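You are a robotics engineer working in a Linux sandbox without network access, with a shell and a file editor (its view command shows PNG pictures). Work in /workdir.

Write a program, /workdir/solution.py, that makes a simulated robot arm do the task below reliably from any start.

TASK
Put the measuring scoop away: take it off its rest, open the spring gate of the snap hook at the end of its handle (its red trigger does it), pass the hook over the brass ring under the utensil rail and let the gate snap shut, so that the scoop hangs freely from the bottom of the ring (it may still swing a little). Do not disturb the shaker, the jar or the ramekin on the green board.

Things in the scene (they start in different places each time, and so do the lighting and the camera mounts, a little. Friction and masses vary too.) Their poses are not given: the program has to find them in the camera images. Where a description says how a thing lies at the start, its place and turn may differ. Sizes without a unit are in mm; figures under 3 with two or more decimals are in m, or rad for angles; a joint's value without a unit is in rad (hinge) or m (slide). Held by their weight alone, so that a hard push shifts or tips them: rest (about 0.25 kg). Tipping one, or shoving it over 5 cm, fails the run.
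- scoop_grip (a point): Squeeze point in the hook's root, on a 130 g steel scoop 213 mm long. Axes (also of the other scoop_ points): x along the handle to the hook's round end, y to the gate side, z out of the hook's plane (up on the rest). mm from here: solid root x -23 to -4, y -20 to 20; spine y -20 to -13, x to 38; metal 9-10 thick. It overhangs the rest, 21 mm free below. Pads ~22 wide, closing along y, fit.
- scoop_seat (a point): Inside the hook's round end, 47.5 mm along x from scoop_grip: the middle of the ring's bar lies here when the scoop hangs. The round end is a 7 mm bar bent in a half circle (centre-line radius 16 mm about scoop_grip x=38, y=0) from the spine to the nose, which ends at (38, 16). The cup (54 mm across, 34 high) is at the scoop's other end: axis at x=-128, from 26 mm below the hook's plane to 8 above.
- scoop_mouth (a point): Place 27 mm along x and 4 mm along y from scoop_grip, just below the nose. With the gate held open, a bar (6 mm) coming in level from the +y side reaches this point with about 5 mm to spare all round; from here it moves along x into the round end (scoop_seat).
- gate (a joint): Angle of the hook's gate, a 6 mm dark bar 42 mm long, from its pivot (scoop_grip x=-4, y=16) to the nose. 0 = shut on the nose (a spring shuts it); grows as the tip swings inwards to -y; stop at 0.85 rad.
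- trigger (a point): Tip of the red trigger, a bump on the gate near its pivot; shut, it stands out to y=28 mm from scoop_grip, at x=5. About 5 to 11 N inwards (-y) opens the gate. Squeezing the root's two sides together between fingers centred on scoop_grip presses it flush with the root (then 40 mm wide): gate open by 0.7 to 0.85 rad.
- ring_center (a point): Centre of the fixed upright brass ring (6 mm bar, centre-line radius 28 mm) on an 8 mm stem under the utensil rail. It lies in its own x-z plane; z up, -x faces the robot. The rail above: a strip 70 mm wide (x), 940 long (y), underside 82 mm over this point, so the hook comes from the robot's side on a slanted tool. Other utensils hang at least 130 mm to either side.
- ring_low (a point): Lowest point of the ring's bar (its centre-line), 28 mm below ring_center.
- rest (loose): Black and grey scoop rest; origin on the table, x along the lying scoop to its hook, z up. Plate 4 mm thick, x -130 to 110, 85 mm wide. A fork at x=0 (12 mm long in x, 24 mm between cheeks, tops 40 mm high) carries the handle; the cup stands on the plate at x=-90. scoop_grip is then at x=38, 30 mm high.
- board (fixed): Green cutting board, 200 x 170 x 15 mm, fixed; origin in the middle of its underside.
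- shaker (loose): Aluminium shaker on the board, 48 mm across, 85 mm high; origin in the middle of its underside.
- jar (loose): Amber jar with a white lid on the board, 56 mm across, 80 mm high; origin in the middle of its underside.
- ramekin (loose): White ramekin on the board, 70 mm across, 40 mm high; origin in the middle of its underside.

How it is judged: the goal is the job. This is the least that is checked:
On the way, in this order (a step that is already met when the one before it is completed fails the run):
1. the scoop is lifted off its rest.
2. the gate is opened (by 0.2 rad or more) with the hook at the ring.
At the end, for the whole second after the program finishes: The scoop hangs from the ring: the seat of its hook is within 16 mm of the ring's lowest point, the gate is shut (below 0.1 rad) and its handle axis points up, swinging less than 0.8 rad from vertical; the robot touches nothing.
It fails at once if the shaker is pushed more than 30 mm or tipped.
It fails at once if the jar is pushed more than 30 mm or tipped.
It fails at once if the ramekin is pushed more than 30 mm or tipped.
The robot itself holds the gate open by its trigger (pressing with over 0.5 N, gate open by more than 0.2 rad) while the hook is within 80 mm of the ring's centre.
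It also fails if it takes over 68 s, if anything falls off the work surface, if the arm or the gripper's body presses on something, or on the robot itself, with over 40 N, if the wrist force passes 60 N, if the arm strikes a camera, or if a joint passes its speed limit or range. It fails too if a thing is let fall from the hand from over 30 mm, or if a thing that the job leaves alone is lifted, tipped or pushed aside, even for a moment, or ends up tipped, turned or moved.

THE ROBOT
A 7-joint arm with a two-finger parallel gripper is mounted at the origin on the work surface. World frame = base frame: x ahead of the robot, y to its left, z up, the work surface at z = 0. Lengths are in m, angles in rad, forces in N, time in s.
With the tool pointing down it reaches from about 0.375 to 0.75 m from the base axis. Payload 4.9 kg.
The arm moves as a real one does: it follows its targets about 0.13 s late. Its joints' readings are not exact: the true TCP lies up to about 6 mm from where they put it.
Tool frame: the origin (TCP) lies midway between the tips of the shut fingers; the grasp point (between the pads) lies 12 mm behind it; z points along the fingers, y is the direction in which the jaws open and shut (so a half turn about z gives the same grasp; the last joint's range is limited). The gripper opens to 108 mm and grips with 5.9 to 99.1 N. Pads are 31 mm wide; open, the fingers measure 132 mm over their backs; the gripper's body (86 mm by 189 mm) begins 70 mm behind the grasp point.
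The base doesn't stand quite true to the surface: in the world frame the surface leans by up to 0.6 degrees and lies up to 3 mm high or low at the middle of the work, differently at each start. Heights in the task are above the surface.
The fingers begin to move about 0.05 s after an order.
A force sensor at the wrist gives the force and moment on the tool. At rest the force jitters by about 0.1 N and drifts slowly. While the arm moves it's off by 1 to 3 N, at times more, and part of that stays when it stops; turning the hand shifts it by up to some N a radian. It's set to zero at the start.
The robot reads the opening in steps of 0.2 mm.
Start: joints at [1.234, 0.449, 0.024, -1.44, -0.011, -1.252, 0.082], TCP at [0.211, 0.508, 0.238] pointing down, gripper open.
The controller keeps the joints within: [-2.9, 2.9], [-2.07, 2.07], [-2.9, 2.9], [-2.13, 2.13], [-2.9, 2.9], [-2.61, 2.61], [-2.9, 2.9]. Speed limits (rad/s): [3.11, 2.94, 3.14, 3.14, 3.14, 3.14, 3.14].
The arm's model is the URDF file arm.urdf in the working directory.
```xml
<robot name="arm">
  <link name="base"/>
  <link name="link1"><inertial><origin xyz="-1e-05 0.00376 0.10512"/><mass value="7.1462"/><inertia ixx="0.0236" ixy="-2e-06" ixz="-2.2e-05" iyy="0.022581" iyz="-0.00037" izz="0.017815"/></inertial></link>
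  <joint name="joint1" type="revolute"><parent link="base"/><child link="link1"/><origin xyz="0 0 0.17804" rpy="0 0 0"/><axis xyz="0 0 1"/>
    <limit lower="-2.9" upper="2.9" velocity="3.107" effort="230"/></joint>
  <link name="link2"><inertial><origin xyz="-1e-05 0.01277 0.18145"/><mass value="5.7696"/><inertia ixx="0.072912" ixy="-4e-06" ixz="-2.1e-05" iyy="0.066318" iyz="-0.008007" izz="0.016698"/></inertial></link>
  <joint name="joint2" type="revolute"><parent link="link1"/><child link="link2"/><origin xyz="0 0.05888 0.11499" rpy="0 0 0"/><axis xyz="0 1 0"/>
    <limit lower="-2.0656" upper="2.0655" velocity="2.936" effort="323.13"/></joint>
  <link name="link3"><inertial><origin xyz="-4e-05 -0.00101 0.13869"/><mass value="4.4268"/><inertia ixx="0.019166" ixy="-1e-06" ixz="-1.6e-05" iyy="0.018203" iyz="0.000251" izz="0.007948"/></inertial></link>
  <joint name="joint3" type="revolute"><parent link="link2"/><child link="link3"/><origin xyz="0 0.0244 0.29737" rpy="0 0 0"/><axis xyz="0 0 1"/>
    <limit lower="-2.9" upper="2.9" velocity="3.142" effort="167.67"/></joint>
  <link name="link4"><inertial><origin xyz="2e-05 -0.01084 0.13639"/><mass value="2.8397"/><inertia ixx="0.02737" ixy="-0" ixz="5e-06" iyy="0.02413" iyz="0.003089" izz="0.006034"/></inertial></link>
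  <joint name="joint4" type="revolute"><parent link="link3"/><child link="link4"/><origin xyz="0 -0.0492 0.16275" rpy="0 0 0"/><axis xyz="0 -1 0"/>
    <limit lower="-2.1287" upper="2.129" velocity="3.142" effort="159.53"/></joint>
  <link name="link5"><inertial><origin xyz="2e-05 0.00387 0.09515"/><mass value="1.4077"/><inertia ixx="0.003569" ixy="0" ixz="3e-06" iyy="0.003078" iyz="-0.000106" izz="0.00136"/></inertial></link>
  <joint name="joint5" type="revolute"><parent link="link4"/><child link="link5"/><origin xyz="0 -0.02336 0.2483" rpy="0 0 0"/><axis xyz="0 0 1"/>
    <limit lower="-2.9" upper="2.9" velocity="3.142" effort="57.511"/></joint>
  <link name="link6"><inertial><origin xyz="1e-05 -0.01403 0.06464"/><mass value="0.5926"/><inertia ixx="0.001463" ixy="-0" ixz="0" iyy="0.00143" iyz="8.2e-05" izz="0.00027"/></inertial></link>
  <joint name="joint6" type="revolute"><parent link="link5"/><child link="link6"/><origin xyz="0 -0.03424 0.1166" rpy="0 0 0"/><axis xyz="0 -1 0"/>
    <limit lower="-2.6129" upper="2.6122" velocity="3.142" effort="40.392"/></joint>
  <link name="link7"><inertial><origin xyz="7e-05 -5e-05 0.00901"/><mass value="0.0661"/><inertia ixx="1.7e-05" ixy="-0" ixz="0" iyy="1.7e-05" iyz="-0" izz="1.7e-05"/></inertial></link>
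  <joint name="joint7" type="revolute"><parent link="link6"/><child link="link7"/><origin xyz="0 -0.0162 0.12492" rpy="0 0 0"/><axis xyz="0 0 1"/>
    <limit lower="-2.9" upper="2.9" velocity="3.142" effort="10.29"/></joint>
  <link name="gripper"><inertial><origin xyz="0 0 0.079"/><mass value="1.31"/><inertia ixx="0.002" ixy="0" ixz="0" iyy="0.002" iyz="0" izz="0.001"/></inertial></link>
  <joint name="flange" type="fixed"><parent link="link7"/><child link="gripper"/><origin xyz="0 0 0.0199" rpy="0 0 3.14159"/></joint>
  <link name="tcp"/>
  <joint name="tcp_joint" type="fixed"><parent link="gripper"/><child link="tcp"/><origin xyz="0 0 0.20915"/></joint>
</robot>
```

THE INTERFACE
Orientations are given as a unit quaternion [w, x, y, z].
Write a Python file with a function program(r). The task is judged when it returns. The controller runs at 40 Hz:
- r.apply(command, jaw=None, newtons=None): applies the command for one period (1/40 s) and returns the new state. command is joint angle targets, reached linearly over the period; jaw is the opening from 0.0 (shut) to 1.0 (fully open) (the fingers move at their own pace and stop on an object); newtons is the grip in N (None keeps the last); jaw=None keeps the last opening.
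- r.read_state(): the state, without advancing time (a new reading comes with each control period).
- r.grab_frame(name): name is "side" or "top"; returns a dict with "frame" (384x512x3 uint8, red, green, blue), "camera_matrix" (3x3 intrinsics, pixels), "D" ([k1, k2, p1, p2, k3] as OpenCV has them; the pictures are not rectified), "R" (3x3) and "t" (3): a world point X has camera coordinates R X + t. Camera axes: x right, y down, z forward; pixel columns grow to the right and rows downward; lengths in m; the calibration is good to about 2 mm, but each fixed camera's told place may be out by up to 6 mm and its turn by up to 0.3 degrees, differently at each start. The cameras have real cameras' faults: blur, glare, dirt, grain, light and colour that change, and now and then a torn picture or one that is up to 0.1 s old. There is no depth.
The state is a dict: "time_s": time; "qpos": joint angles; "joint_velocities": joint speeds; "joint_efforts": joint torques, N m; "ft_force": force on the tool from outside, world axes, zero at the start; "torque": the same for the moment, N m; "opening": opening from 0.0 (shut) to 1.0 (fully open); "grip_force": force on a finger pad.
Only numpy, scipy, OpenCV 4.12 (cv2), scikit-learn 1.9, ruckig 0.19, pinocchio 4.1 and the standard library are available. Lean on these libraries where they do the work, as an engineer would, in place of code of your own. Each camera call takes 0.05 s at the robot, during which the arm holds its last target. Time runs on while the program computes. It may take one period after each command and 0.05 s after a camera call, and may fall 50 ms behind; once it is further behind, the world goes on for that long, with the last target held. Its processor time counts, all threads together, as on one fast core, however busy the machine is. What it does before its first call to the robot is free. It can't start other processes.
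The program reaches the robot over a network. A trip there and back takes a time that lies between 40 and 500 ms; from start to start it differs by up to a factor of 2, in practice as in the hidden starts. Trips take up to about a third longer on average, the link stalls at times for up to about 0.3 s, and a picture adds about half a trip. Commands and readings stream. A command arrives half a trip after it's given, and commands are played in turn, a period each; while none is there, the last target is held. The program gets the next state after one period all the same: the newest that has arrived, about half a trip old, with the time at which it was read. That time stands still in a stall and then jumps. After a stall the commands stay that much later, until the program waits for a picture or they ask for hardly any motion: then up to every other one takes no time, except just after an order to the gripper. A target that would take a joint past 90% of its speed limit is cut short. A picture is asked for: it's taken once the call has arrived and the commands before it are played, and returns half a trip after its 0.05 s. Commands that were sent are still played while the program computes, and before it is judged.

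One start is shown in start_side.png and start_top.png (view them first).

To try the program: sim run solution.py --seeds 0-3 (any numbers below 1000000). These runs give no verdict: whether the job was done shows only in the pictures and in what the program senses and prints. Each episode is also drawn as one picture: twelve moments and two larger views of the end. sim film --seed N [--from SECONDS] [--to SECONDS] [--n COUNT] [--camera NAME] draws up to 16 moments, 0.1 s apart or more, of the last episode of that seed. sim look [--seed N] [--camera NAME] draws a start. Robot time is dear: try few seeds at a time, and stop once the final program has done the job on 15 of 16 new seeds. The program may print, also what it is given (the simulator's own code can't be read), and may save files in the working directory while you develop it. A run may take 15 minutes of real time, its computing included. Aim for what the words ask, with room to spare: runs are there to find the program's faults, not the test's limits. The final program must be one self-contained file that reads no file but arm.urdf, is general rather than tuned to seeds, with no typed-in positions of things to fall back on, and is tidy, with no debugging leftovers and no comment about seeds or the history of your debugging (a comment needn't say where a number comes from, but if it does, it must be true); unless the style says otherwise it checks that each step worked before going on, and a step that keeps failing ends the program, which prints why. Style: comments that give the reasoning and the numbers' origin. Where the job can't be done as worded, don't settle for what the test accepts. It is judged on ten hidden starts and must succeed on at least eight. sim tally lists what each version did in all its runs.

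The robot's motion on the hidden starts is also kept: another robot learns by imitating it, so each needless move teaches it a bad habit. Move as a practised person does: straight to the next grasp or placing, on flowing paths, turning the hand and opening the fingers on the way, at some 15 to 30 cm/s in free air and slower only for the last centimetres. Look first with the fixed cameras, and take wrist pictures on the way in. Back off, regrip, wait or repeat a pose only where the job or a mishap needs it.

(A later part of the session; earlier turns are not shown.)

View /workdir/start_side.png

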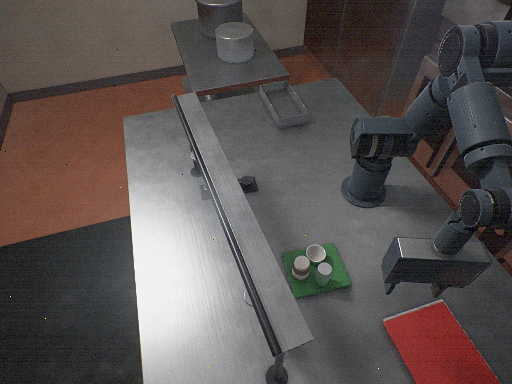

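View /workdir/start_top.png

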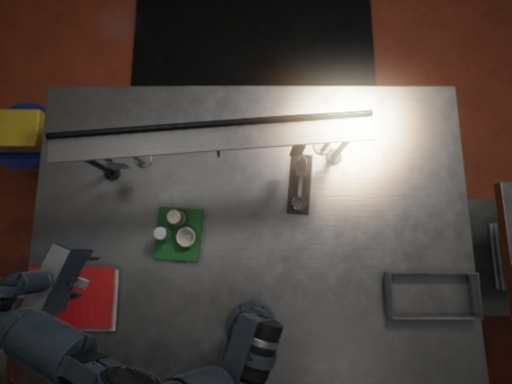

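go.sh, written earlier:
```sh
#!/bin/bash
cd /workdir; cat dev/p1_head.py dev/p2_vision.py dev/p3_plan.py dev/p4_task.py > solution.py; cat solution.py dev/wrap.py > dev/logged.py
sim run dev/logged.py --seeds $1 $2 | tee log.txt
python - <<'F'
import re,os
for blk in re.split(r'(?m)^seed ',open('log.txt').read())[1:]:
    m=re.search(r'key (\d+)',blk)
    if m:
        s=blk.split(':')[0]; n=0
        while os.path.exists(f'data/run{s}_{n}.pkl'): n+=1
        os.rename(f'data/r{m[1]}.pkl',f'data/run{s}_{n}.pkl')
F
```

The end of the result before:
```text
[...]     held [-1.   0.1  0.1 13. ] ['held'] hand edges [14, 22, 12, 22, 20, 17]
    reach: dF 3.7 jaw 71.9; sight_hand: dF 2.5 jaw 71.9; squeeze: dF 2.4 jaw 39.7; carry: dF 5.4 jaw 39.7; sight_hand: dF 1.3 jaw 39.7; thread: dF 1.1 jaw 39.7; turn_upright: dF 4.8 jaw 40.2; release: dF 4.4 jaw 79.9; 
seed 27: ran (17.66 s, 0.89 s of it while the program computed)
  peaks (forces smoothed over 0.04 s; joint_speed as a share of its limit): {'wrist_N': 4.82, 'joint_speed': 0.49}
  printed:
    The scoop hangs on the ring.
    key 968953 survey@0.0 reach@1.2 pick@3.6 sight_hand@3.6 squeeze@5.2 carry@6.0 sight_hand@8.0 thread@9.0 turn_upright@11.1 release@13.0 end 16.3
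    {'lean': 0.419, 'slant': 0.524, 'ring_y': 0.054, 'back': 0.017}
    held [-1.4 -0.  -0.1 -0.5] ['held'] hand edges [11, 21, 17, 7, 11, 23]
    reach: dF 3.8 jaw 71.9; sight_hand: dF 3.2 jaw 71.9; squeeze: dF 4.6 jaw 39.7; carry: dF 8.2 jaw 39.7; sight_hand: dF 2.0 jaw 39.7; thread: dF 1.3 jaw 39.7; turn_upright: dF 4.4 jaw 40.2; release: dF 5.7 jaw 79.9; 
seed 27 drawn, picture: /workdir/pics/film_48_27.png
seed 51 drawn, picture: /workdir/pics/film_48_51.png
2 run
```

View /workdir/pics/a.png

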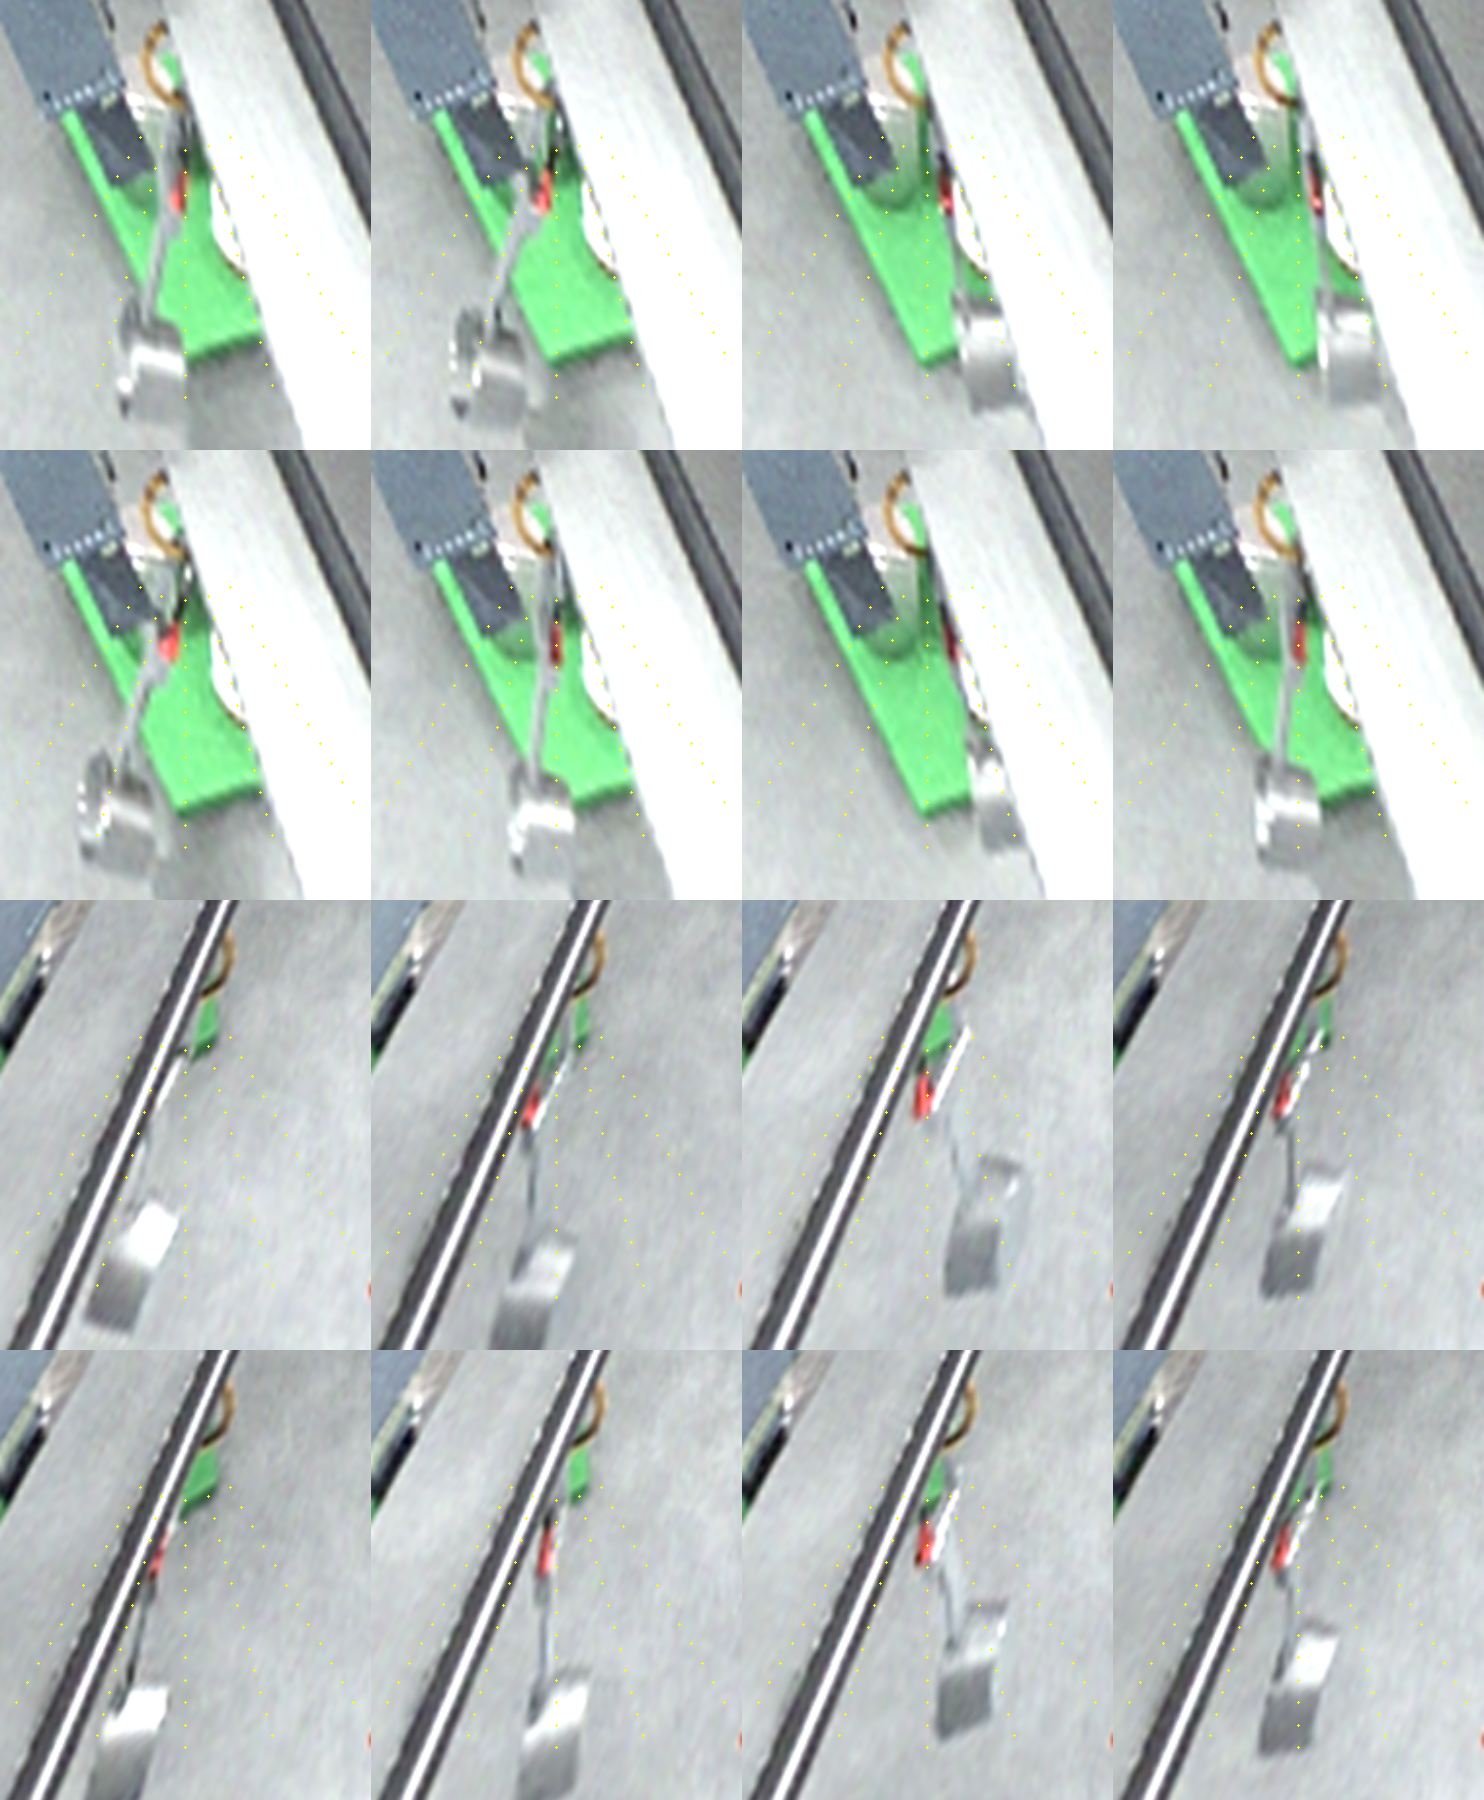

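```bash
cd /workdir; for v in "3 0.009" "4 -0.010"; do set -- $v; cat solution.py > dev/inj.py; cat >> dev/inj.py <<E
_t,_s=Job.thread,Job.squeeze; _n=[0]
def thread(self,nudge):
    y=_t(self,nudge+$2); print('thread',nudge,y); return y
def squeeze(self):
    ok=_s(self); _n[0]+=1; return ok and (_n[0]>1 or $1==4)
Job.thread,Job.squeeze=thread,squeeze
E
cat dev/wrap.py >> dev/inj.py; sim run dev/inj.py --seeds $1; done; rm -f data/r[0-9]*.pkl
```

```text
seed 3: ran (24.2 s, 0.79 s of it while the program computed)
  peaks (forces smoothed over 0.04 s; joint_speed as a share of its limit): {'wrist_N': 16.91, 'joint_speed': 0.37}
  printed:
    thread 0.0 0.02096692857142857
    thread -0.003 None
    The scoop hangs on the ring.
    key 095649 survey@0.0 reach@1.0 pick@4.3 sight_hand@4.3 squeeze@5.8 sight_hand@9.1 squeeze@10.7 carry@11.5 sight_hand@13.4 thread@14.2 sight_hand@17.0 thread@17.8 turn_upright@19.9 release@21.3 end 22.8
    {'lean': 0.0, 'slant': 0.628, 'ring_y': -0.011, 'back': 0.0}
    held [ -0.5  -0.2   0.  -19.8] ['held'] hand edges [14, 22, 8, 18, 8, 18, 20, 21, 18, 21]
    reach: dF 3.8 jaw 71.9; sight_hand: dF 3.1 jaw 71.9; squeeze: dF 2.8 jaw 71.9; sight_hand: dF 2.4 jaw 71.9; squeeze: dF 2.7 jaw 40.2; carry: dF 5.1 jaw 40.2; sight_hand: dF 2.4 jaw 40.2; thread: dF 18.4 jaw 40.2; sight_hand: dF 1.3 jaw 40.2; thread: dF 3.7 jaw 40.2; turn_upright: dF 5.2 jaw 40.2; release: dF 5.4 jaw 79.9; 
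seed 3 drawn, picture: /workdir/pics/film_49_3.png
1 run
seed 4: ran (20.02 s, 0.72 s of it while the program computed)
  peaks (forces smoothed over 0.04 s; joint_speed as a share of its limit): {'wrist_N': 34.98, 'joint_speed': 0.33}
  printed:
    thread 0.0 0.03170585714285714
    thread 0.003 None
    The scoop hangs on the ring.
    key 148289 survey@0.0 reach@1.3 pick@3.3 sight_hand@3.3 squeeze@5.2 carry@6.1 sight_hand@8.4 thread@9.4 sight_hand@11.7 thread@12.8 turn_upright@15.2 release@16.7 end 18.5
    {'lean': 0.07, 'slant': 0.663, 'ring_y': -0.021, 'back': 0.0}
    held [-1.   0.1  0.1 11.8] ['held'] hand edges [13, 19, 14, 11, 12, 22, 14, 20]
    reach: dF 5.7 jaw 71.9; sight_hand: dF 2.2 jaw 71.9; squeeze: dF 3.5 jaw 39.7; carry: dF 6.3 jaw 39.7; sight_hand: dF 2.0 jaw 39.7; thread: dF 35.5 jaw 39.7; sight_hand: dF 1.5 jaw 39.7; thread: dF 3.2 jaw 39.7; turn_upright: dF 3.4 jaw 40.2; release: dF 4.4 jaw 79.9; 
seed 4 drawn, picture: /workdir/pics/film_50_4.png
1 run
```

```bash
cd /workdir && cat dev/go.sh && ls dev pics | head -80 && wc -l solution.py && cat solution.py
```

```bash
cd /workdir && sim tally; cat dev/ev.py; cat dev/wrap.py
```

```text
#!/bin/bash
cd /workdir; cat dev/p1_head.py dev/p2_vision.py dev/p3_plan.py dev/p4_task.py > solution.py; cat solution.py dev/wrap.py > dev/logged.py
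sim run dev/logged.py --seeds $1 $2 | tee log.txt
python - <<'F'
import re,os
for blk in re.split(r'(?m)^seed ',open('log.txt').read())[1:]:
    m=re.search(r'key (\d+)',blk)
    if m:
        s=blk.split(':')[0]; n=0
        while os.path.exists(f'data/run{s}_{n}.pkl'): n+=1
        os.rename(f'data/r{m[1]}.pkl',f'data/run{s}_{n}.pkl')
F
dev:
an.py
base.py
c1.py
c2.py
cal.py
cap.py
ev.py
fake.py
go.sh
inj.py
logged.py
p1_head.py
p2_vision.py
p3_plan.py
p4_task.py
t1.py
t10.py
t11.py
t12.py
t13.py
t14.py
t15.py
t16.py
t17.py
t2.py
t3.py
t4.py
t5.py
t6.py
t7.py
t8.py
t9.py
tr.py
u.py
wrap.py

pics:
a.png
b.png
film_14_1.png
film_14_2.png
film_15_2.png
film_17_1.png
film_17_2.png
film_20_0.png
film_20_11.png
film_20_6.png
film_42_34.png
film_42_50.png
film_42_60.png
film_42_66.png
film_46_47.png
film_46_48.png
film_46_66.png
film_46_67.png
film_48_27.png
film_48_51.png
film_49_3.png
film_50_4.png
look_1.png
look_2.png
look_3.png
look_4.png
m_side0.png
m_side1.png
m_top0.png
m_top1.png
part_0_2.png
part_1_6.png
part_2_11.png
part_3_66.png
part_4_47.png
part_5_67.png
1058 solution.py
"""Hang the measuring scoop on the brass ring by its snap hook.

The hook's mouth leaves about 5 mm to spare, while cameras and arm may each be out by 6 mm or more. So the
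rail, the rest and the gripper's own body are fitted in the same pictures, in one estimate that also holds
the errors of cameras and joints. What counts, the hand's place relative to scoop and ring, then follows.

1. Look with both cameras; find rail, ring, rest and board.
2. Move over the scoop, sight the hand, squeeze the hook's root. That grips it and opens the gate.
3. Carry it beside the ring, sight hand and hook, pass the mouth sideways over the ring's near bar.
4. Grip lightly and draw the hook round to the bottom of the ring, which turns the scoop nearly upright.
5. Open the fingers, so that the gate snaps shut, and withdraw.

Lengths are in m and angles in rad unless a name or a comment says otherwise.
"""
import cv2
import numpy as np
import pinocchio as pin
from scipy.interpolate import BSpline, CubicSpline
from scipy.ndimage import gaussian_filter1d
from scipy.optimize import minimize

cv2.setNumThreads(1)

DT = 1 / 40
EX, EY, EZ = np.eye(3)

# Shape of the rail's stand, in a frame on the table under the middle of the strip, with the ring's axes.
# The strip's width and the ring's radius are from the task; the rest was fitted to pictures from both
# cameras. Only the ring's place along the rail is not part of the shape.
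TUBE_X, TUBE_Z, TUBE_R, TUBE_HALF = 0.045, 0.379, 0.010, 0.473  # black tube along the strip's far edge
POST_X, POST_Y, POST_R = 0.0205, 0.440, 0.0093
FOOT_R, FOOT_Z = 0.0323, 0.003
STRIP_X, STRIP_Z = -0.035, 0.375  # the strip's near edge
RING_Z, RING_R = 0.290, 0.028

# The gripper's box-shaped body in the tool frame, fitted to pictures; LID_Y is where its bright back ends.
BOX_X, BOX_Y, BOX_FRONT, BOX_BACK, LID_Y = 0.026, 0.094, -0.099, -0.209, 0.088

# From the task.
PAD_BACK, PAD_HALF, JAW_MM = 0.012, 0.0155, 108.0
GRIP_ON_REST = np.array([0.038, 0.0, 0.030])
BEND_X, BEND_R = 0.038, 0.016  # centre and radius of the hook's round end


class Failure(Exception):
    """A step that cannot be done or keeps failing; the message says why."""


# ---------------------------------------------------------------- geometry

def pose(xyz=(0, 0, 0), turn=(0, 0, 0)):
    """4x4 pose from a position and a rotation vector."""
    T = np.eye(4)
    T[:3, :3] = pin.exp3(np.asarray(turn, float))
    T[:3, 3] = xyz
    return T


def place(T, points):
    """Points given in the frame T, seen from outside it."""
    return np.asarray(points) @ T[:3, :3].T + T[:3, 3]


def local(T, points):
    """Points seen from the frame T."""
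    return (np.asarray(points) - T[:3, 3]) @ T[:3, :3]


def unit(v):
    return v / np.maximum(np.linalg.norm(v, axis=-1, keepdims=True), 1e-12)


def square_to(v):
    """Unit vectors at right angles to 2D vectors."""
    return unit(v) @ [[0, 1], [-1, 0]]


def blend(a, b, share):
    """The pose a share of the way from a to b."""
    T = pose(a[:3, 3] + share * (b[:3, 3] - a[:3, 3]), share * pin.log3(b[:3, :3] @ a[:3, :3].T))
    T[:3, :3] = T[:3, :3] @ a[:3, :3]
    return T


MODEL = pin.buildModelFromUrdf("arm.urdf")
DATA = MODEL.createData()
TCP = MODEL.getFrameId("tcp")


def link_poses(q):
    """Poses of the seven links (index 0 to 6) and of the tool (index 7)."""
    pin.framesForwardKinematics(MODEL, DATA, q)
    return np.array([DATA.oMi[j].homogeneous for j in range(1, 8)] + [DATA.oMf[TCP].homogeneous])


def tool_pose(q):
    pin.framesForwardKinematics(MODEL, DATA, q)
    return DATA.oMf[TCP].homogeneous


def balls(link, start, end, radius, count):
    """A row of balls, each as (link index, centre in that link, radius)."""
    return [(link, *p, radius) for p in np.linspace(start, end, count)]


# The arm's bulk. The URDF has no shapes, so the radii were read off pictures.
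UPPER_ARM = (balls(1, (0, 0.024, 0.12), (0, 0.024, 0.30), 0.062, 4)
             + balls(2, (0, 0, 0.06), (0, 0, 0.12), 0.060, 2)
             + balls(3, (0, -0.01, 0), (0, 0.09, 0), 0.062, 3))
FOREARM = (balls(3, (0, -0.023, 0.07), (0, -0.023, 0.27), 0.050, 6)
           + [(4, 0, 0.01, 0.07, 0.042)]
           + balls(5, (0, -0.018, 0), (0, 0.020, 0), 0.036, 3)
           + balls(5, (0, 0.055, 0), (0, 0.078, 0), 0.046, 2)  # joint 6's motor, which juts out
           + balls(5, (0, -0.016, 0.04), (0, -0.016, 0.125), 0.031, 5))
ARM = np.array(UPPER_ARM + FOREARM)


def ball_centres(links, body):
    T = links[..., body[:, 0].astype(int), :, :]
    return np.einsum("...nij,nj->...ni", T[..., :3, :3], body[:, 1:4]) + T[..., :3, 3]


# ---------------------------------------------------------------- finding things

class Picture:
    """The mean of some shots from one camera, with its told calibration and the joints at the time."""

    def __init__(self, name, shots, q):
        self.name, self.q = name, q
        self.K, self.D = np.array(shots[0]["camera_matrix"]), np.array(shots[0]["D"])
        self.told = np.eye(4)
        self.told[:3, :3] = np.array(shots[0]["R"]).T
        self.told[:3, 3] = -self.told[:3, :3] @ shots[0]["t"]
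        self.rgb = np.mean([s["frame"] for s in shots], axis=0, dtype=np.float32)
        self.grey = self.rgb.mean(2)
        self.log = np.log(self.grey + 10)  # differences of this don't depend on the exposure

    def project(self, points, camera=None):
        """Pixels of world points. Written out, as cv2.projectPoints also builds a costly Jacobian."""
        p = local(self.told if camera is None else camera, points)
        x, y = p[..., 0] / p[..., 2], p[..., 1] / p[..., 2]
        k1, k2, p1, p2, k3 = self.D
        r2 = x * x + y * y
        radial = 1 + r2 * (k1 + r2 * (k2 + r2 * k3))
        u = x * radial + 2 * p1 * x * y + p2 * (r2 + 2 * x * x)
        v = y * radial + 2 * p2 * x * y + p1 * (r2 + 2 * y * y)
        return np.stack([self.K[0, 0] * u + self.K[0, 2], self.K[1, 1] * v + self.K[1, 2]], -1)

    def plan_view(self, image, corner, cell, shape):
        """The image as it lies on a level plane: rows step along world x, columns along y."""
        i, j = np.mgrid[:shape[0], :shape[1]]
        return sample(image, self.project(corner + cell * (i[..., None] * EX + j[..., None] * EY)))


def sample(image, pixels):
    flat = pixels.reshape(len(pixels), -1, 2).astype(np.float32)
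    out = cv2.remap(image, flat, None, cv2.INTER_LINEAR, borderMode=cv2.BORDER_REPLICATE)
    return out.reshape(pixels.shape[:-1] + image.shape[2:])


def find_rail(pictures):
    """Rough (x, y, yaw) of the rail: its black tube is the one long dark stripe that both cameras
    put in the same place at the tube's height."""
    cell, corner, shape = 0.005, np.array([0.25, -0.85, TUBE_Z]), (160, 340)
    dark = 0
    for p in pictures:
        view = p.plan_view(p.log, corner, cell, shape)
        dark = dark + np.minimum(cv2.morphologyEx(view, cv2.MORPH_BLACKHAT, np.ones((9, 1))), 0.5)
    found = []
    for yaw in np.arange(-0.8, 0.8, 0.01):
        M = cv2.getRotationMatrix2D((shape[1] / 2, shape[0] / 2), -np.degrees(yaw), 1)
        score = cv2.blur(cv2.warpAffine(dark, M, shape[::-1]), (round(2 * TUBE_HALF / cell) | 1, 3),
                         borderType=cv2.BORDER_CONSTANT)
        _, value, _, at = cv2.minMaxLoc(score)
        found.append((value, yaw, cv2.invertAffineTransform(M) @ (*at, 1)))
    _, yaw, at = max(found)
    return np.r_[corner[:2] + cell * at[::-1] - TUBE_X * np.array([np.cos(yaw), np.sin(yaw)]), yaw]


def find_rest(top):
    """Rough (x, y, yaw) of the rest: within the arm's reach, a dark rim of 240 x 85 mm with lighter table
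    all round it. The hook is taken to point away from the robot; the scoop's edges confirm that later."""
    cell, corner, shape = 0.005, np.array([0.15, -0.62, 0.004]), (130, 248)
    view = top.plan_view(top.log, corner, cell, shape)
    view -= cv2.GaussianBlur(view, (0, 0), 20)  # takes out broad glare and shade
    x, y = corner[:2, None, None] + np.mgrid[:shape[0], :shape[1]] * cell
    in_reach = np.uint8((x > 0.22) & (abs(y) < 0.52) & (np.hypot(x, y) > 0.30) & (np.hypot(x, y) < 0.75))
    i, j = (np.mgrid[:61, :61] - 30) * cell
    found = []
    for yaw in np.arange(-np.pi / 2, np.pi / 2, 0.06):
        u, v = i * np.cos(yaw) + j * np.sin(yaw), j * np.cos(yaw) - i * np.sin(yaw)
        outside = np.maximum(abs(u) - 0.120, abs(v) - 0.0425)
        table, rim = (outside > 0.002) & (outside < 0.016), (outside < -0.002) & (outside > -0.014)
        table, rim = np.float32(table / table.sum() / 2), np.float32(rim / rim.sum() / 2)
        variance = cv2.filter2D(view * view, -1, table + rim) - cv2.filter2D(view, -1, table + rim) ** 2
        score = cv2.filter2D(view, -1, table - rim) / np.sqrt(abs(variance) + 0.003)
        _, value, _, at = cv2.minMaxLoc(score, in_reach)
        found.append((value, yaw, np.array(at)))
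    _, yaw, at = max(found)
    # The rest's origin lies 10 mm from the plate's middle towards the hook.
    return np.r_[corner[:2] + cell * at[::-1] + 0.010 * np.array([np.cos(yaw), np.sin(yaw)]), yaw]


def find_ring(scene, pictures):
    """The ring's place along the rail. The rail hides all but a few pixels of it, so slide the visible arc
    along the rail and see where it is yellower than what lies to either side."""
    along = np.arange(-0.12, 0.12, 0.0005)  # further out it would be within 130 mm of a utensil
    angles = np.radians(np.arange(0, 360, 6))
    ring = np.c_[RING_R * np.cos(angles), 0 * angles, RING_Z + RING_R * np.sin(angles)]
    rail, slide = scene.pose_of("rail"), along[:, None, None] * EY
    points = place(rail, ring + slide)
    past_tip = place(rail, (-RING_R - 0.012, 0, RING_Z - 0.015) + slide)
    score = 0
    for p in pictures:
        camera = scene.camera_pose(p)
        pixels = p.project(points, camera)
        tangent = (np.roll(pixels, -1, 1) - np.roll(pixels, 1, 1)) / 2
        rgb = cv2.GaussianBlur(p.rgb, (0, 0), 0.6)
        rgb /= np.median(sample(rgb, pixels[::8]), axis=(0, 1)) + 10  # the steel around it is grey
        middle, left, right = (sample(rgb, pixels + s * square_to(tangent)) for s in (0, 3.5, -3.5))
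        # Taking the lesser of red and green rules out the red trigger and the green board.
        yellow = [c[..., :2].min(-1) - c[..., 2] for c in (middle, left, right)]
        ridge = yellow[0] - np.maximum(yellow[1], yellow[2])
        if p.name == "top":
            # Glare bleaches the colour, but from above the ring is still a dark stub that ends at its tip.
            around = np.minimum(np.minimum(left, right), sample(rgb, p.project(past_tip, camera)))
            ridge += 0.4 * np.maximum(around - middle, -0.05)[..., 2]
        seen = ~scene.hidden(p, points[::20], "ring").repeat(20, 0)
        score = score + (ridge * seen * np.linalg.norm(tangent, axis=-1)).sum(1)
    best = score.argmax()
    apart = abs(along - along[best])
    if score[best] < 0.1 or score[apart > 0.025].max() > 0.7 * score[best]:
        raise Failure("the ring does not stand out under the rail")
    return np.average(along, weights=np.maximum(score - 0.5 * score[best], 0) * (apart < 0.012))


def find_board(pictures):
    """Pose and half sizes of a rectangle round the green board."""
    cell, corner, shape = 0.005, np.array([0.15, -0.65, 0.015]), (140, 260)
    green = np.zeros(shape, bool)
    for p in pictures:
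        r, g, b = np.moveaxis(p.plan_view(cv2.blur(p.rgb, (3, 3)), corner, cell, shape), -1, 0)
        tint = (g - (r + b) / 2) / (g + 10)
        green |= (tint > np.median(tint) + 0.12) & (g > r) & (g > b)
    mask = cv2.morphologyEx(np.uint8(green), cv2.MORPH_OPEN, np.ones((3, 3)))
    mask = cv2.morphologyEx(mask, cv2.MORPH_CLOSE, np.ones((9, 9)))
    contours, _ = cv2.findContours(mask, cv2.RETR_EXTERNAL, cv2.CHAIN_APPROX_SIMPLE)
    if not contours:
        raise Failure("the green board is not to be seen")
    middle, size, angle = cv2.minAreaRect(max(contours, key=cv2.contourArea)[..., ::-1].copy())
    half = np.array(size) * cell / 2
    # What is hidden of its 200 x 170 mm may lie on either side, so a short side grows both ways.
    half += 2 * np.maximum(np.where(half == half.max(), 0.100, 0.085) - half, 0)
    return pose((*(corner[:2] + cell * np.array(middle)), 0), np.radians(angle) * EZ), half


# ---------------------------------------------------------------- fitting edges
# An outline is a list of short pieces in a thing's own frame, each as (6 points, direction of the lighter
# side, or zero if that depends on the light). eye is the camera's place in the same frame.

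def line(a, b, count, lighter=(0, 0, 0)):
    return [(p, np.asarray(lighter, float)) for p in np.linspace(a, b, 6 * count).reshape(count, 6, 3)]


def arc(centre, radius, first_deg, last_deg, count, lighter_outside):
    angles = np.radians(np.linspace(first_deg, last_deg, 6 * count)).reshape(count, 6)
    radial = np.stack([np.cos(angles), np.sin(angles), 0 * angles], -1)
    return [(centre + radius * d, d.mean(0) * (1 if lighter_outside else -1)) for d in radial]


def dark_rod(a, b, radius, count, eye):
    a, b = np.array(a), np.array(b)
    side = unit(np.cross(b - a, eye - a))
    return [piece for s in (side, -side) for piece in line(a + radius * s, b + radius * s, count, s)]


def rail_outline(eye):
    """Tube, posts and feet. The strip is left out, being steel on steel."""
    out = dark_rod((TUBE_X, -0.46, TUBE_Z), (TUBE_X, 0.46, TUBE_Z), TUBE_R, 12, eye)
    for s in (1, -1):
        end = np.array([TUBE_X, s * TUBE_HALF, TUBE_Z])
        out += line(end - 0.004 * EX, end + 0.004 * EX, 1, s * EY)
        out += dark_rod((POST_X, s * POST_Y, 0.07), (POST_X, s * POST_Y, 0.33), POST_R, 4, eye)
        front = np.degrees(np.arctan2(eye[1] - s * POST_Y, eye[0] - POST_X))  # the post hides the back
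< truncated lines 372-853 >
...lf.trail[mark - 1:][::-1]:
            self.step(q)

    def wait_for(self, done, seconds):
        for _ in range(round(seconds / DT)):
            if done():
                return True
            self.step(self.q)
        return False

    def settle(self):
        """The arm follows late and its readings come later still."""
        self.wait_for(lambda: abs(self.state["qpos"] - self.q).max() < 0.002
                      and abs(self.state["joint_velocities"]).max() < 0.02, 1.0)

    def force(self):
        return np.array(self.state["ft_force"])

    def opening_mm(self):
        return self.state["opening"] * JAW_MM

    def grips_root(self):
        """The root is 40 mm wide; an unpressed trigger would make it 48."""
        return self.state["grip_force"] > 0.7 * FIRM_N and 37 < self.opening_mm() < 43

    def look(self, top_shots=1):
        shots = {name: [self.r.grab_frame(name) for _ in range(n)] for name, n in (("top", top_shots), ("side", 1))}
        self.state = self.r.read_state()
        return [Picture(name, s, np.array(self.state["qpos"])) for name, s in shots.items()]


class Job:
    def __init__(self, r):
        self.robot = Robot(r)

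    # ---- where the hand is and where it should be

    def here(self):
        """The true tool pose at the present target."""
        return tool_pose(self.robot.q + self.scene.x[Scene.JOINTS]) @ self.scene.latest_slack()

    def joints(self, targets, near):
        """Joint targets, starting near the given ones, that put the true tool at these poses."""
        offset, undo = self.scene.x[Scene.JOINTS], np.linalg.inv(self.scene.latest_slack())
        return track([T @ undo for T in targets], near + offset) - offset

    def path_along(self, targets, fade=0.5):
        """Joint path along poses. The hand's miss of the first is made good over the first share of them."""
        miss = np.linalg.inv(targets[0]) @ self.here()
        shares = np.minimum(np.linspace(0, 1 / fade, len(targets)), 1)
        return self.joints([T @ blend(miss, np.eye(4), s) for T, s in zip(targets, shares)], self.robot.q)

    def at_scoop(self, lean, squeezed, raised=0.0, back=0.0):
        """Tool pose at the lying scoop, from first touch (squeezed = 0) to the trigger flush (1), and from
        there (raised = 0) to the hover (1). The way rises first and only then draws back, to clear the fork."""
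        edge, left = np.array([PAD_FRONT, -0.020, 0]), 1 - squeezed
        # At first touch the fingers are centred between spine and trigger, 4.4 mm to the trigger's side.
        turn = pose(edge, left * PRE_TURN * EZ) @ pose(left * 0.0044 * EY - edge)
        return self.scene.pose_of("scoop") @ pose((-back * raised ** 2, 0, HOVER * raised)) @ turn @ grasp_for(lean)

    def at_ring(self, point, where, slant):
        """Slanted tool pose that puts a point (x, y) of the held hook at a place in the ring's frame."""
        point = place(self.scene.slip(), (*point, 0))
        ring = self.scene.pose_of("rail") @ pose((0, self.ring_y, RING_Z))
        return ring @ pose(where, (self.lean - slant) * EY) @ pose(-point) @ grasp_for(self.lean)

    def bar_at(self, point, slant):
        """Tool pose at which the ring's near bar crosses the hook's plane squarely at point."""
        return self.at_ring(point, below(RING_R, slant - self.lean), slant)

    def withdrawn(self, tool, share=1.0):
        """Back and up from the hanging scoop; mostly up, as the elbow is folded near its limit."""
        return pose(share * self.scene.pose_of("rail")[:3, :3] @ (-0.035, 0, 0.055)) @ tool

    # ---- looking and choosing

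    def survey(self):
        for left in reversed(range(TRIES)):
            try:
                self.read_scene(self.robot.look(top_shots=2))  # two, as the ring is faint in the grain
                break
            except Failure:
                if not left:
                    raise
        self.choose_grasp()
        self.choose_slant()

    def read_scene(self, pictures):
        top = pictures[0]
        self.scene = scene = Scene(find_rail(pictures), find_rest(top))
        scene.fit(pictures, ("rail", "rest", "scoop"))
        # Each count is about two fifths of what the top camera shows of the thing when little is hidden.
        for thing, needed in (("rail", 16), ("rest", 6), ("scoop", 5)):
            if scene.agreeing(top, thing) < needed:
                raise Failure(f"the {thing} is not to be seen")
        scene.add_look(pictures)
        scene.fit(pictures, ("hand",))
        self.first_pictures = pictures
        self.ring_y = find_ring(scene, pictures)
        self.obstacles = Obstacles(scene.pose_of("rail"), self.ring_y, *find_board(pictures))

    def choose_grasp(self):
        """Straight down if there is room. Near the rail the hand leans back (by at most 40 degrees, beyond
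        which its bracket meets the scoop), and where that is not enough the elbow swings aside."""
        body, options = hand_balls(APPROACH_MM / 1000), []
        heights = np.linspace(0, 1, 4)
        stages = [(0, h) for h in heights[::-1]] + [(1, h) for h in heights]  # down, squeeze, up
        for swivel in (None, 0.0, -0.3, 0.3, -0.6, 0.6, -0.9, 0.9):
            for lean in np.radians(np.arange(0, 41, 4)):
                start = posture_for(self.at_scoop(lean, 0, 1), swivel)
                for back in {0.0, HOVER * np.tan(lean)}:
                    poses = [self.at_scoop(lean, *stage, back) for stage in stages]
                    path = track(poses, start)
                    # Near the wrist's straight pose these small moves would take large joint steps.
                    if reachable(poses, path) and abs(np.diff(path, axis=0)).max() < 0.3:
                        gap = self.obstacles.clearance(path, body)
                        # 25 mm is room enough. A radian of lean or of wrist roll is worth a few mm.
                        merit = min(gap, 0.025) - 0.006 * lean - 0.003 * abs(start[4])
                        options.append((merit, gap, lean, back, path[0]))
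                if options and options[-1][1] > 0.025:
                    break
            if options and max(o[1] for o in options) > 0.018:
                break
        if options:
            _, gap, self.lean, self.back, self.hover_q = max(options, key=lambda o: o[0])
        if not options or gap < -0.004:  # within what the model is good to, the force guard decides
            raise Failure("the hand cannot get at the scoop: it lies too close to the rail")

    def choose_slant(self):
        """The more the tool slants at the ring, the more upright the scoop is let go. The elbow's fold
        limits it, and beyond some 45 degrees the wrist would have to pass its straight pose."""
        for slant in np.radians(np.arange(44, 15, -2)):
            poses = [self.bar_at(BESIDE, slant)]
            poses += [self.at_ring((0, 0), p, slant) for p in way_round(self.lean, slant, 8)]
            poses.append(self.withdrawn(poses[-1]))
            path = track(poses, posture_for(poses[0]))
            if reachable(poses, path) and abs(path[:, 2]).max() < 0.45:
                self.slant, self.beside_q = slant, path[0]
                return
        raise Failure("the ring is out of the arm's reach")

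    def sight_hand(self):
        """Bring the hand's place into the estimate. Where the rail and the arm hide it, the joint offsets
        known so far have to do."""
        self.robot.settle()
        pictures = self.robot.look()
        self.scene.add_look(pictures)
        self.scene.fit(pictures, ("hand",), (3, 2, 1.5))
        return pictures

    def sight_hook(self):
        """Find how the scoop lies in the fingers. If the hook can't be made out it is taken to lie as meant;
        the wrist force will tell otherwise."""
        for _ in range(2):
            self.scene.forget("held")
            if self.scene.measure_hook(self.sight_hand()[0]):
                self.scene.solve(tolerance=3.0)
                # Outside these bounds the pad is off the trigger's tip, or leaves the bar no room.
                if 0.008 < self.pad_edge() < NOSE_X - 0.008:
                    break
        else:
            self.scene.forget("held")
            self.scene.solve()
        self.ring_y = find_ring(self.scene, self.first_pictures)  # again, as the estimate has moved

    def pad_edge(self):
        """Where along the hook the pad on the gate's side ends."""
        return local(self.scene.slip(), (PAD_FRONT, 0.022, 0))[0]

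    # ---- the steps

    def reach(self):
        goal = self.joints([self.at_scoop(self.lean, 0, 1, self.back)], self.hover_q)
        path = free_path([self.robot.q], goal, hand_balls(APPROACH_MM / 1000), self.obstacles)
        if not self.robot.move(path, FAST, 25, APPROACH_MM, FIRM_N):
            raise Failure("the arm struck something on its way to the scoop")

    def pick(self):
        robot = self.robot
        for attempt in range(TRIES):
            pictures, mark = self.sight_hand(), len(robot.trail)
            if attempt:  # the last try may have shifted the rest
                self.scene.forget("rest", "scoop")
                self.scene.prior[Scene.REST] = self.scene.x[Scene.REST]
                self.scene.fit(pictures, ("rest", "scoop"))
            down = [self.at_scoop(self.lean, 0, raised, self.back) for raised in np.linspace(1, 0, 13)]
            if not robot.move(self.path_along(down), NEAR, 12):
                why = "the hand strikes something on its way down to the scoop"
            elif not self.squeeze():
                why = f"the fingers stop at {robot.opening_mm():.0f} mm, not on the hook's 40 mm root"
                robot.step(robot.q, APPROACH_MM)
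                robot.wait_for(lambda: robot.opening_mm() > APPROACH_MM - 5, 1.5)
            else:
                self.scene.grasp = grasp_for(self.lean)
                return
            robot.back_out(mark)
        raise Failure(why)

    def squeeze(self):
        """Shut the fingers, slowly over the trigger's travel (49 to 40 mm), and turn the hand back in step,
        so that the scoop lies still. The arm answers three periods later than the fingers, so it leads."""
        jaws = np.r_[np.linspace(APPROACH_MM, 51, 9), np.linspace(50, 36, 18)]
        squeezed = np.clip((49 - np.r_[jaws[3:], [0] * 3]) / 9, 0, 1)
        for q, jaw in zip(self.joints([self.at_scoop(self.lean, s) for s in squeezed], self.robot.q), jaws):
            self.robot.step(q, jaw)
        self.robot.step(self.robot.q, 0.0)
        return self.robot.wait_for(self.robot.grips_root, 1.5)

    def carry(self):
        lift = self.path_along([self.at_scoop(self.lean, 1, raised, self.back) for raised in np.linspace(0, 1, 7)])
        onward = np.clip(lift[-1] + (lift[-1] - lift[-2]), -LIMIT, LIMIT)  # so that the lift flows into the path
        goal = self.joints([self.bar_at(BESIDE, self.slant)], self.beside_q)
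        path = free_path([lift[-1], onward], goal, laden_balls(self.scene.grasp), self.obstacles, 0.030)
        if not self.robot.move(np.vstack([lift[:-1], path]), np.r_[np.linspace(0.06, 0.15, 6), [FAST] * len(path)], 25):
            raise Failure("the arm struck something on its way to the ring")

    def hang(self):
        robot, nudge = self.robot, 0.0
        for _ in range(TRIES):
            self.sight_hook()
            if not robot.grips_root():
                raise Failure("the scoop has slipped from the fingers")
            mark = len(robot.trail)
            struck_at = self.thread(nudge)
            if struck_at is not None:
                # The finger's back (y = 32 mm) is met well before the nose (y = 20): aim further from it.
                nudge += 0.003 if struck_at > 0.026 else -0.003
                why = "the hook keeps striking the ring"
            elif not self.turn_upright():
                why = "the ring does not take the hook's pull, so the hook is not on it"
                robot.step(robot.q, newtons=FIRM_N)
            else:
                return
            robot.back_out(mark)
        raise Failure(why)

    def thread(self, nudge):
        """Lead the bar in midway between pad and nose, then round the nose into the hook's end. Returns
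        None, or how far to the gate's side (y) the bar was when it was struck."""
        x = (self.pad_edge() + NOSE_X) / 2 + nudge
        way = [BESIDE, (x + 0.004, 0.042), (x, 0.029), (x + 0.0005, 0.016), (x / 2 + 0.016, 0.0065), (0.036, 0.002), INSIDE]
        s = np.linspace(0, 6, 31)
        bar = CubicSpline(np.arange(7), way)(s)
        path = self.path_along([self.bar_at(point, self.slant) for point in bar], fade=0.2)
        # 8 N is well above the force sensor's error in motion and is reached within about 1.5 mm.
        if self.robot.move(path, np.interp(s, (0.8, 1.8), (NEAR, SLOW)), 8):
            return None
        y = bar[np.linalg.norm(path - self.robot.state["qpos"], axis=1).argmin(), 1]
        return y if y > 0.008 else None  # past the nose it is the inside of the hook that touches

    def turn_upright(self):
        """Draw the grip point down round the ring. The hook's end rides on the inside of the ring, which
        turns the scoop in the lightly shut pads. Returns whether the ring was felt to bear on the hook."""
        robot, free = self.robot, self.robot.force()
        path = self.path_along([self.at_ring((0, 0), p, self.slant) for p in way_round(self.lean, self.slant, 30)])
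        if not robot.move(path, np.interp(np.arange(30), (16, 24), (0.07, SLOW)), 25, newtons=LIGHT_N):
            raise Failure("the scoop jammed while being turned on the ring")

        def borne():
            return (robot.force() - free)[2] > 1.5  # more than the scoop's own 1.3 N

        # Smooth pads let the scoop turn by its own weight; then the hook has to be drawn taut to be felt.
        for extra in np.r_[np.zeros(12), np.linspace(0, 0.008, 32), [0.008] * 12]:
            if borne():
                return True
            taut = self.at_ring((0, 0), below(SEAT_RADIUS + extra, last_angle(self.slant)), self.slant)
            robot.step(self.joints([taut], robot.q)[0])
        return False

    def release(self):
        robot = self.robot
        robot.wait_for(lambda: abs(robot.state["qpos"] - robot.q).max() < 0.01, 0.5)
        robot.step(robot.q, RELEASE_MM)
        if not robot.wait_for(lambda: robot.opening_mm() > 58, 2.0):
            raise Failure("the fingers do not open")
        if not robot.move(self.path_along([self.withdrawn(self.here(), s) for s in np.linspace(0, 1, 12)]), 0.15, 10):
            raise Failure("the hand caught on the scoop or the ring as it withdrew")
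        robot.settle()


def program(r):
    job = Job(r)
    try:
        job.survey()
        job.reach()
        job.pick()
        job.carry()
        job.hang()
        job.release()
    except Failure as why:
        print("Stopped:", why)
    else:
        print("The scoop hangs on the ring.")
```

```text
version 1, dev/cap.py: 2 runs, on seeds 0-1; peak wrist force 0 N, highest fall 0 mm, largest shift of a thing to be left alone 0 mm
version 2, dev/cap.py: 10 runs, on seeds 2-11; peak wrist force 0 N, highest fall 0 mm, largest shift of a thing to be left alone 0 mm
version 3, dev/logged.py: 2 runs, on seeds 1-2; peak wrist force 28 N, highest fall 0 mm, largest shift of a thing to be left alone 0 mm
version 4, dev/cal.py: 1 runs, on seeds 2; peak wrist force 2 N, highest fall 0 mm, largest shift of a thing to be left alone 0 mm
version 5, dev/logged.py: 5 runs, on seeds 0-2,6,11; peak wrist force 5 N, highest fall 0 mm, largest shift of a thing to be left alone 0 mm
version 6, dev/cap.py: 18 runs, on seeds 14,18,21,24,27,34,36-37,41,47-48,50-51,59-60,62,66-67; peak wrist force 0 N, highest fall 0 mm, largest shift of a thing to be left alone 0 mm
version 7, dev/logged.py: 4 runs, on seeds 34,50,60,66; peak wrist force 11 N, highest fall 1 mm, largest shift of a thing to be left alone 0 mm
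version 8, dev/logged.py: 4 runs, on seeds 47-48,66-67; peak wrist force 5 N, highest fall 2 mm, largest shift of a thing to be left alone 0 mm
version 9, dev/logged.py: 2 runs, on seeds 27,51; peak wrist force 5 N, highest fall 1 mm, largest shift of a thing to be left alone 0 mm
version 10, dev/inj.py: 1 runs, on seeds 3; peak wrist force 17 N, highest fall 0 mm, largest shift of a thing to be left alone 0 mm
version 11, dev/inj.py: 1 runs, on seeds 4; peak wrist force 35 N, highest fall 0 mm, largest shift of a thing to be left alone 0 mm
The program as it stands hasn't run.
exec(open('/workdir/dev/base.py').read())
rows=[]
for seed in sys.argv[1:]:
    d=pickle.load(open(sorted(glob.glob(f'data/run{seed}_*.pkl'))[-1],'rb')); n,f,s=[x for x in d['frames'] if x[0]=='top'][-1]; p=Picture('top',[f],s['qpos'])
    S=Scene(np.zeros(3),np.zeros(3)); S.x=d['x']; ring=place(S.pose_of('rail'),[0,d['info']['ring_y'],RING_Z])
    def cut(im,c,w,size=250):
        c=np.round(c).astype(int); im=np.pad(im,((w,w),(w,w),(0,0)))[c[1]:c[1]+2*w,c[0]:c[0]+2*w].astype('float32'); return cv2.resize(np.clip((im-im.min())*255/np.ptp(im),0,255).astype('uint8'),(size,size),interpolation=cv2.INTER_CUBIC)
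    film=cv2.imread(max(glob.glob(f'pics/film_*_{seed}.png'),key=os.path.getmtime))[675:,:,::-1]; k=600/512
    ps=Picture('side',[d['frames'][-1][1]],0); low=ring-.07*EZ
    a=cut(p.rgb,p.project(place(tool_pose(p.q),[.02,-.012,0])),18); cv2.putText(a,seed,(3,20),0,.7,(255,255,0),2)
    rows.append(np.hstack([a,cut(film[:,:600],p.project(low)*k,24),cut(film[:,600:],ps.project(low)*k,44)]))
if len(rows)%2: rows.append(rows[0]*0)
save('a',np.vstack([np.hstack(rows[i:i+2]) for i in range(0,len(rows),2)]))

# ---- development logger
import os, pickle, time, traceback
_program=program
class _Log:
    def __init__(s,r): s.r=r; s.states=[]; s.frames=[]; s.marks=[]
    def read_state(s): return s.r.read_state()
    def apply(s,q,jaw=None,newtons=None):
        st=s.r.apply(q,jaw=jaw,newtons=newtons); s.states.append((np.array(q),st)); return st
    def grab_frame(s,n):
        f=s.r.grab_frame(n); s.frames.append((n,f,s.r.read_state())); return f
def _mark(L,name):
    fn=getattr(Job,name)
    def w(self,*a,**k):
        L.job=self; L.marks.append((name,len(L.states),L.r.read_state()['time_s'])); return fn(self,*a,**k)
    setattr(Job,name,w)
def program(r):
    L=_Log(r)
    for n in ('survey','reach','pick','sight_hand','squeeze','carry','thread','turn_upright','release'): _mark(L,n)
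    try: _program(L)
    except Exception: traceback.print_exc(); print(traceback.format_exc())
    for _ in range(8*os.path.exists('/workdir/dev/AFTER')): L.grab_frame('side')
    j=L.job; k='%06d'%(abs(L.frames[0][1]['t'][0])*1e9%1e6)
    print('key',k,' '.join(f'{n}@{t:.1f}' for n,i,t in L.marks),'end %.1f'%r.read_state()['time_s'])
    info={a:getattr(j,a,None) for a in ('lean','slant','ring_y','back')}; print({a:v if v is None else round(float(v),3) for a,v in info.items()})
    print('held',np.round(j.scene.x[Scene.HELD]*1e3,1),[k[1] for k in j.scene.edges if k[1]=='held'],'hand edges',[j.scene.agreeing(p,'hand') for p in j.scene.slack])
    M=L.marks+[('end',len(L.states),0)]; o=''
    for (n,i,_),(_,i2,_) in zip(M,M[1:]):
        if i2>i:
            F=np.array([s['ft_force'] for _,s in L.states[i:i2]]); op=[s['opening']*108 for _,s in L.states[i:i2]]
            o+=f'{n}: dF {np.linalg.norm(F-F[0],axis=1).max():.1f} jaw {op[-1]:.1f}; '
    print(o)
    pickle.dump(dict(states=L.states,frames=L.frames,marks=L.marks,info=info,x=j.scene.x if hasattr(j,'scene') else None),open(f'/workdir/data/r{k}.pkl','wb'))
```

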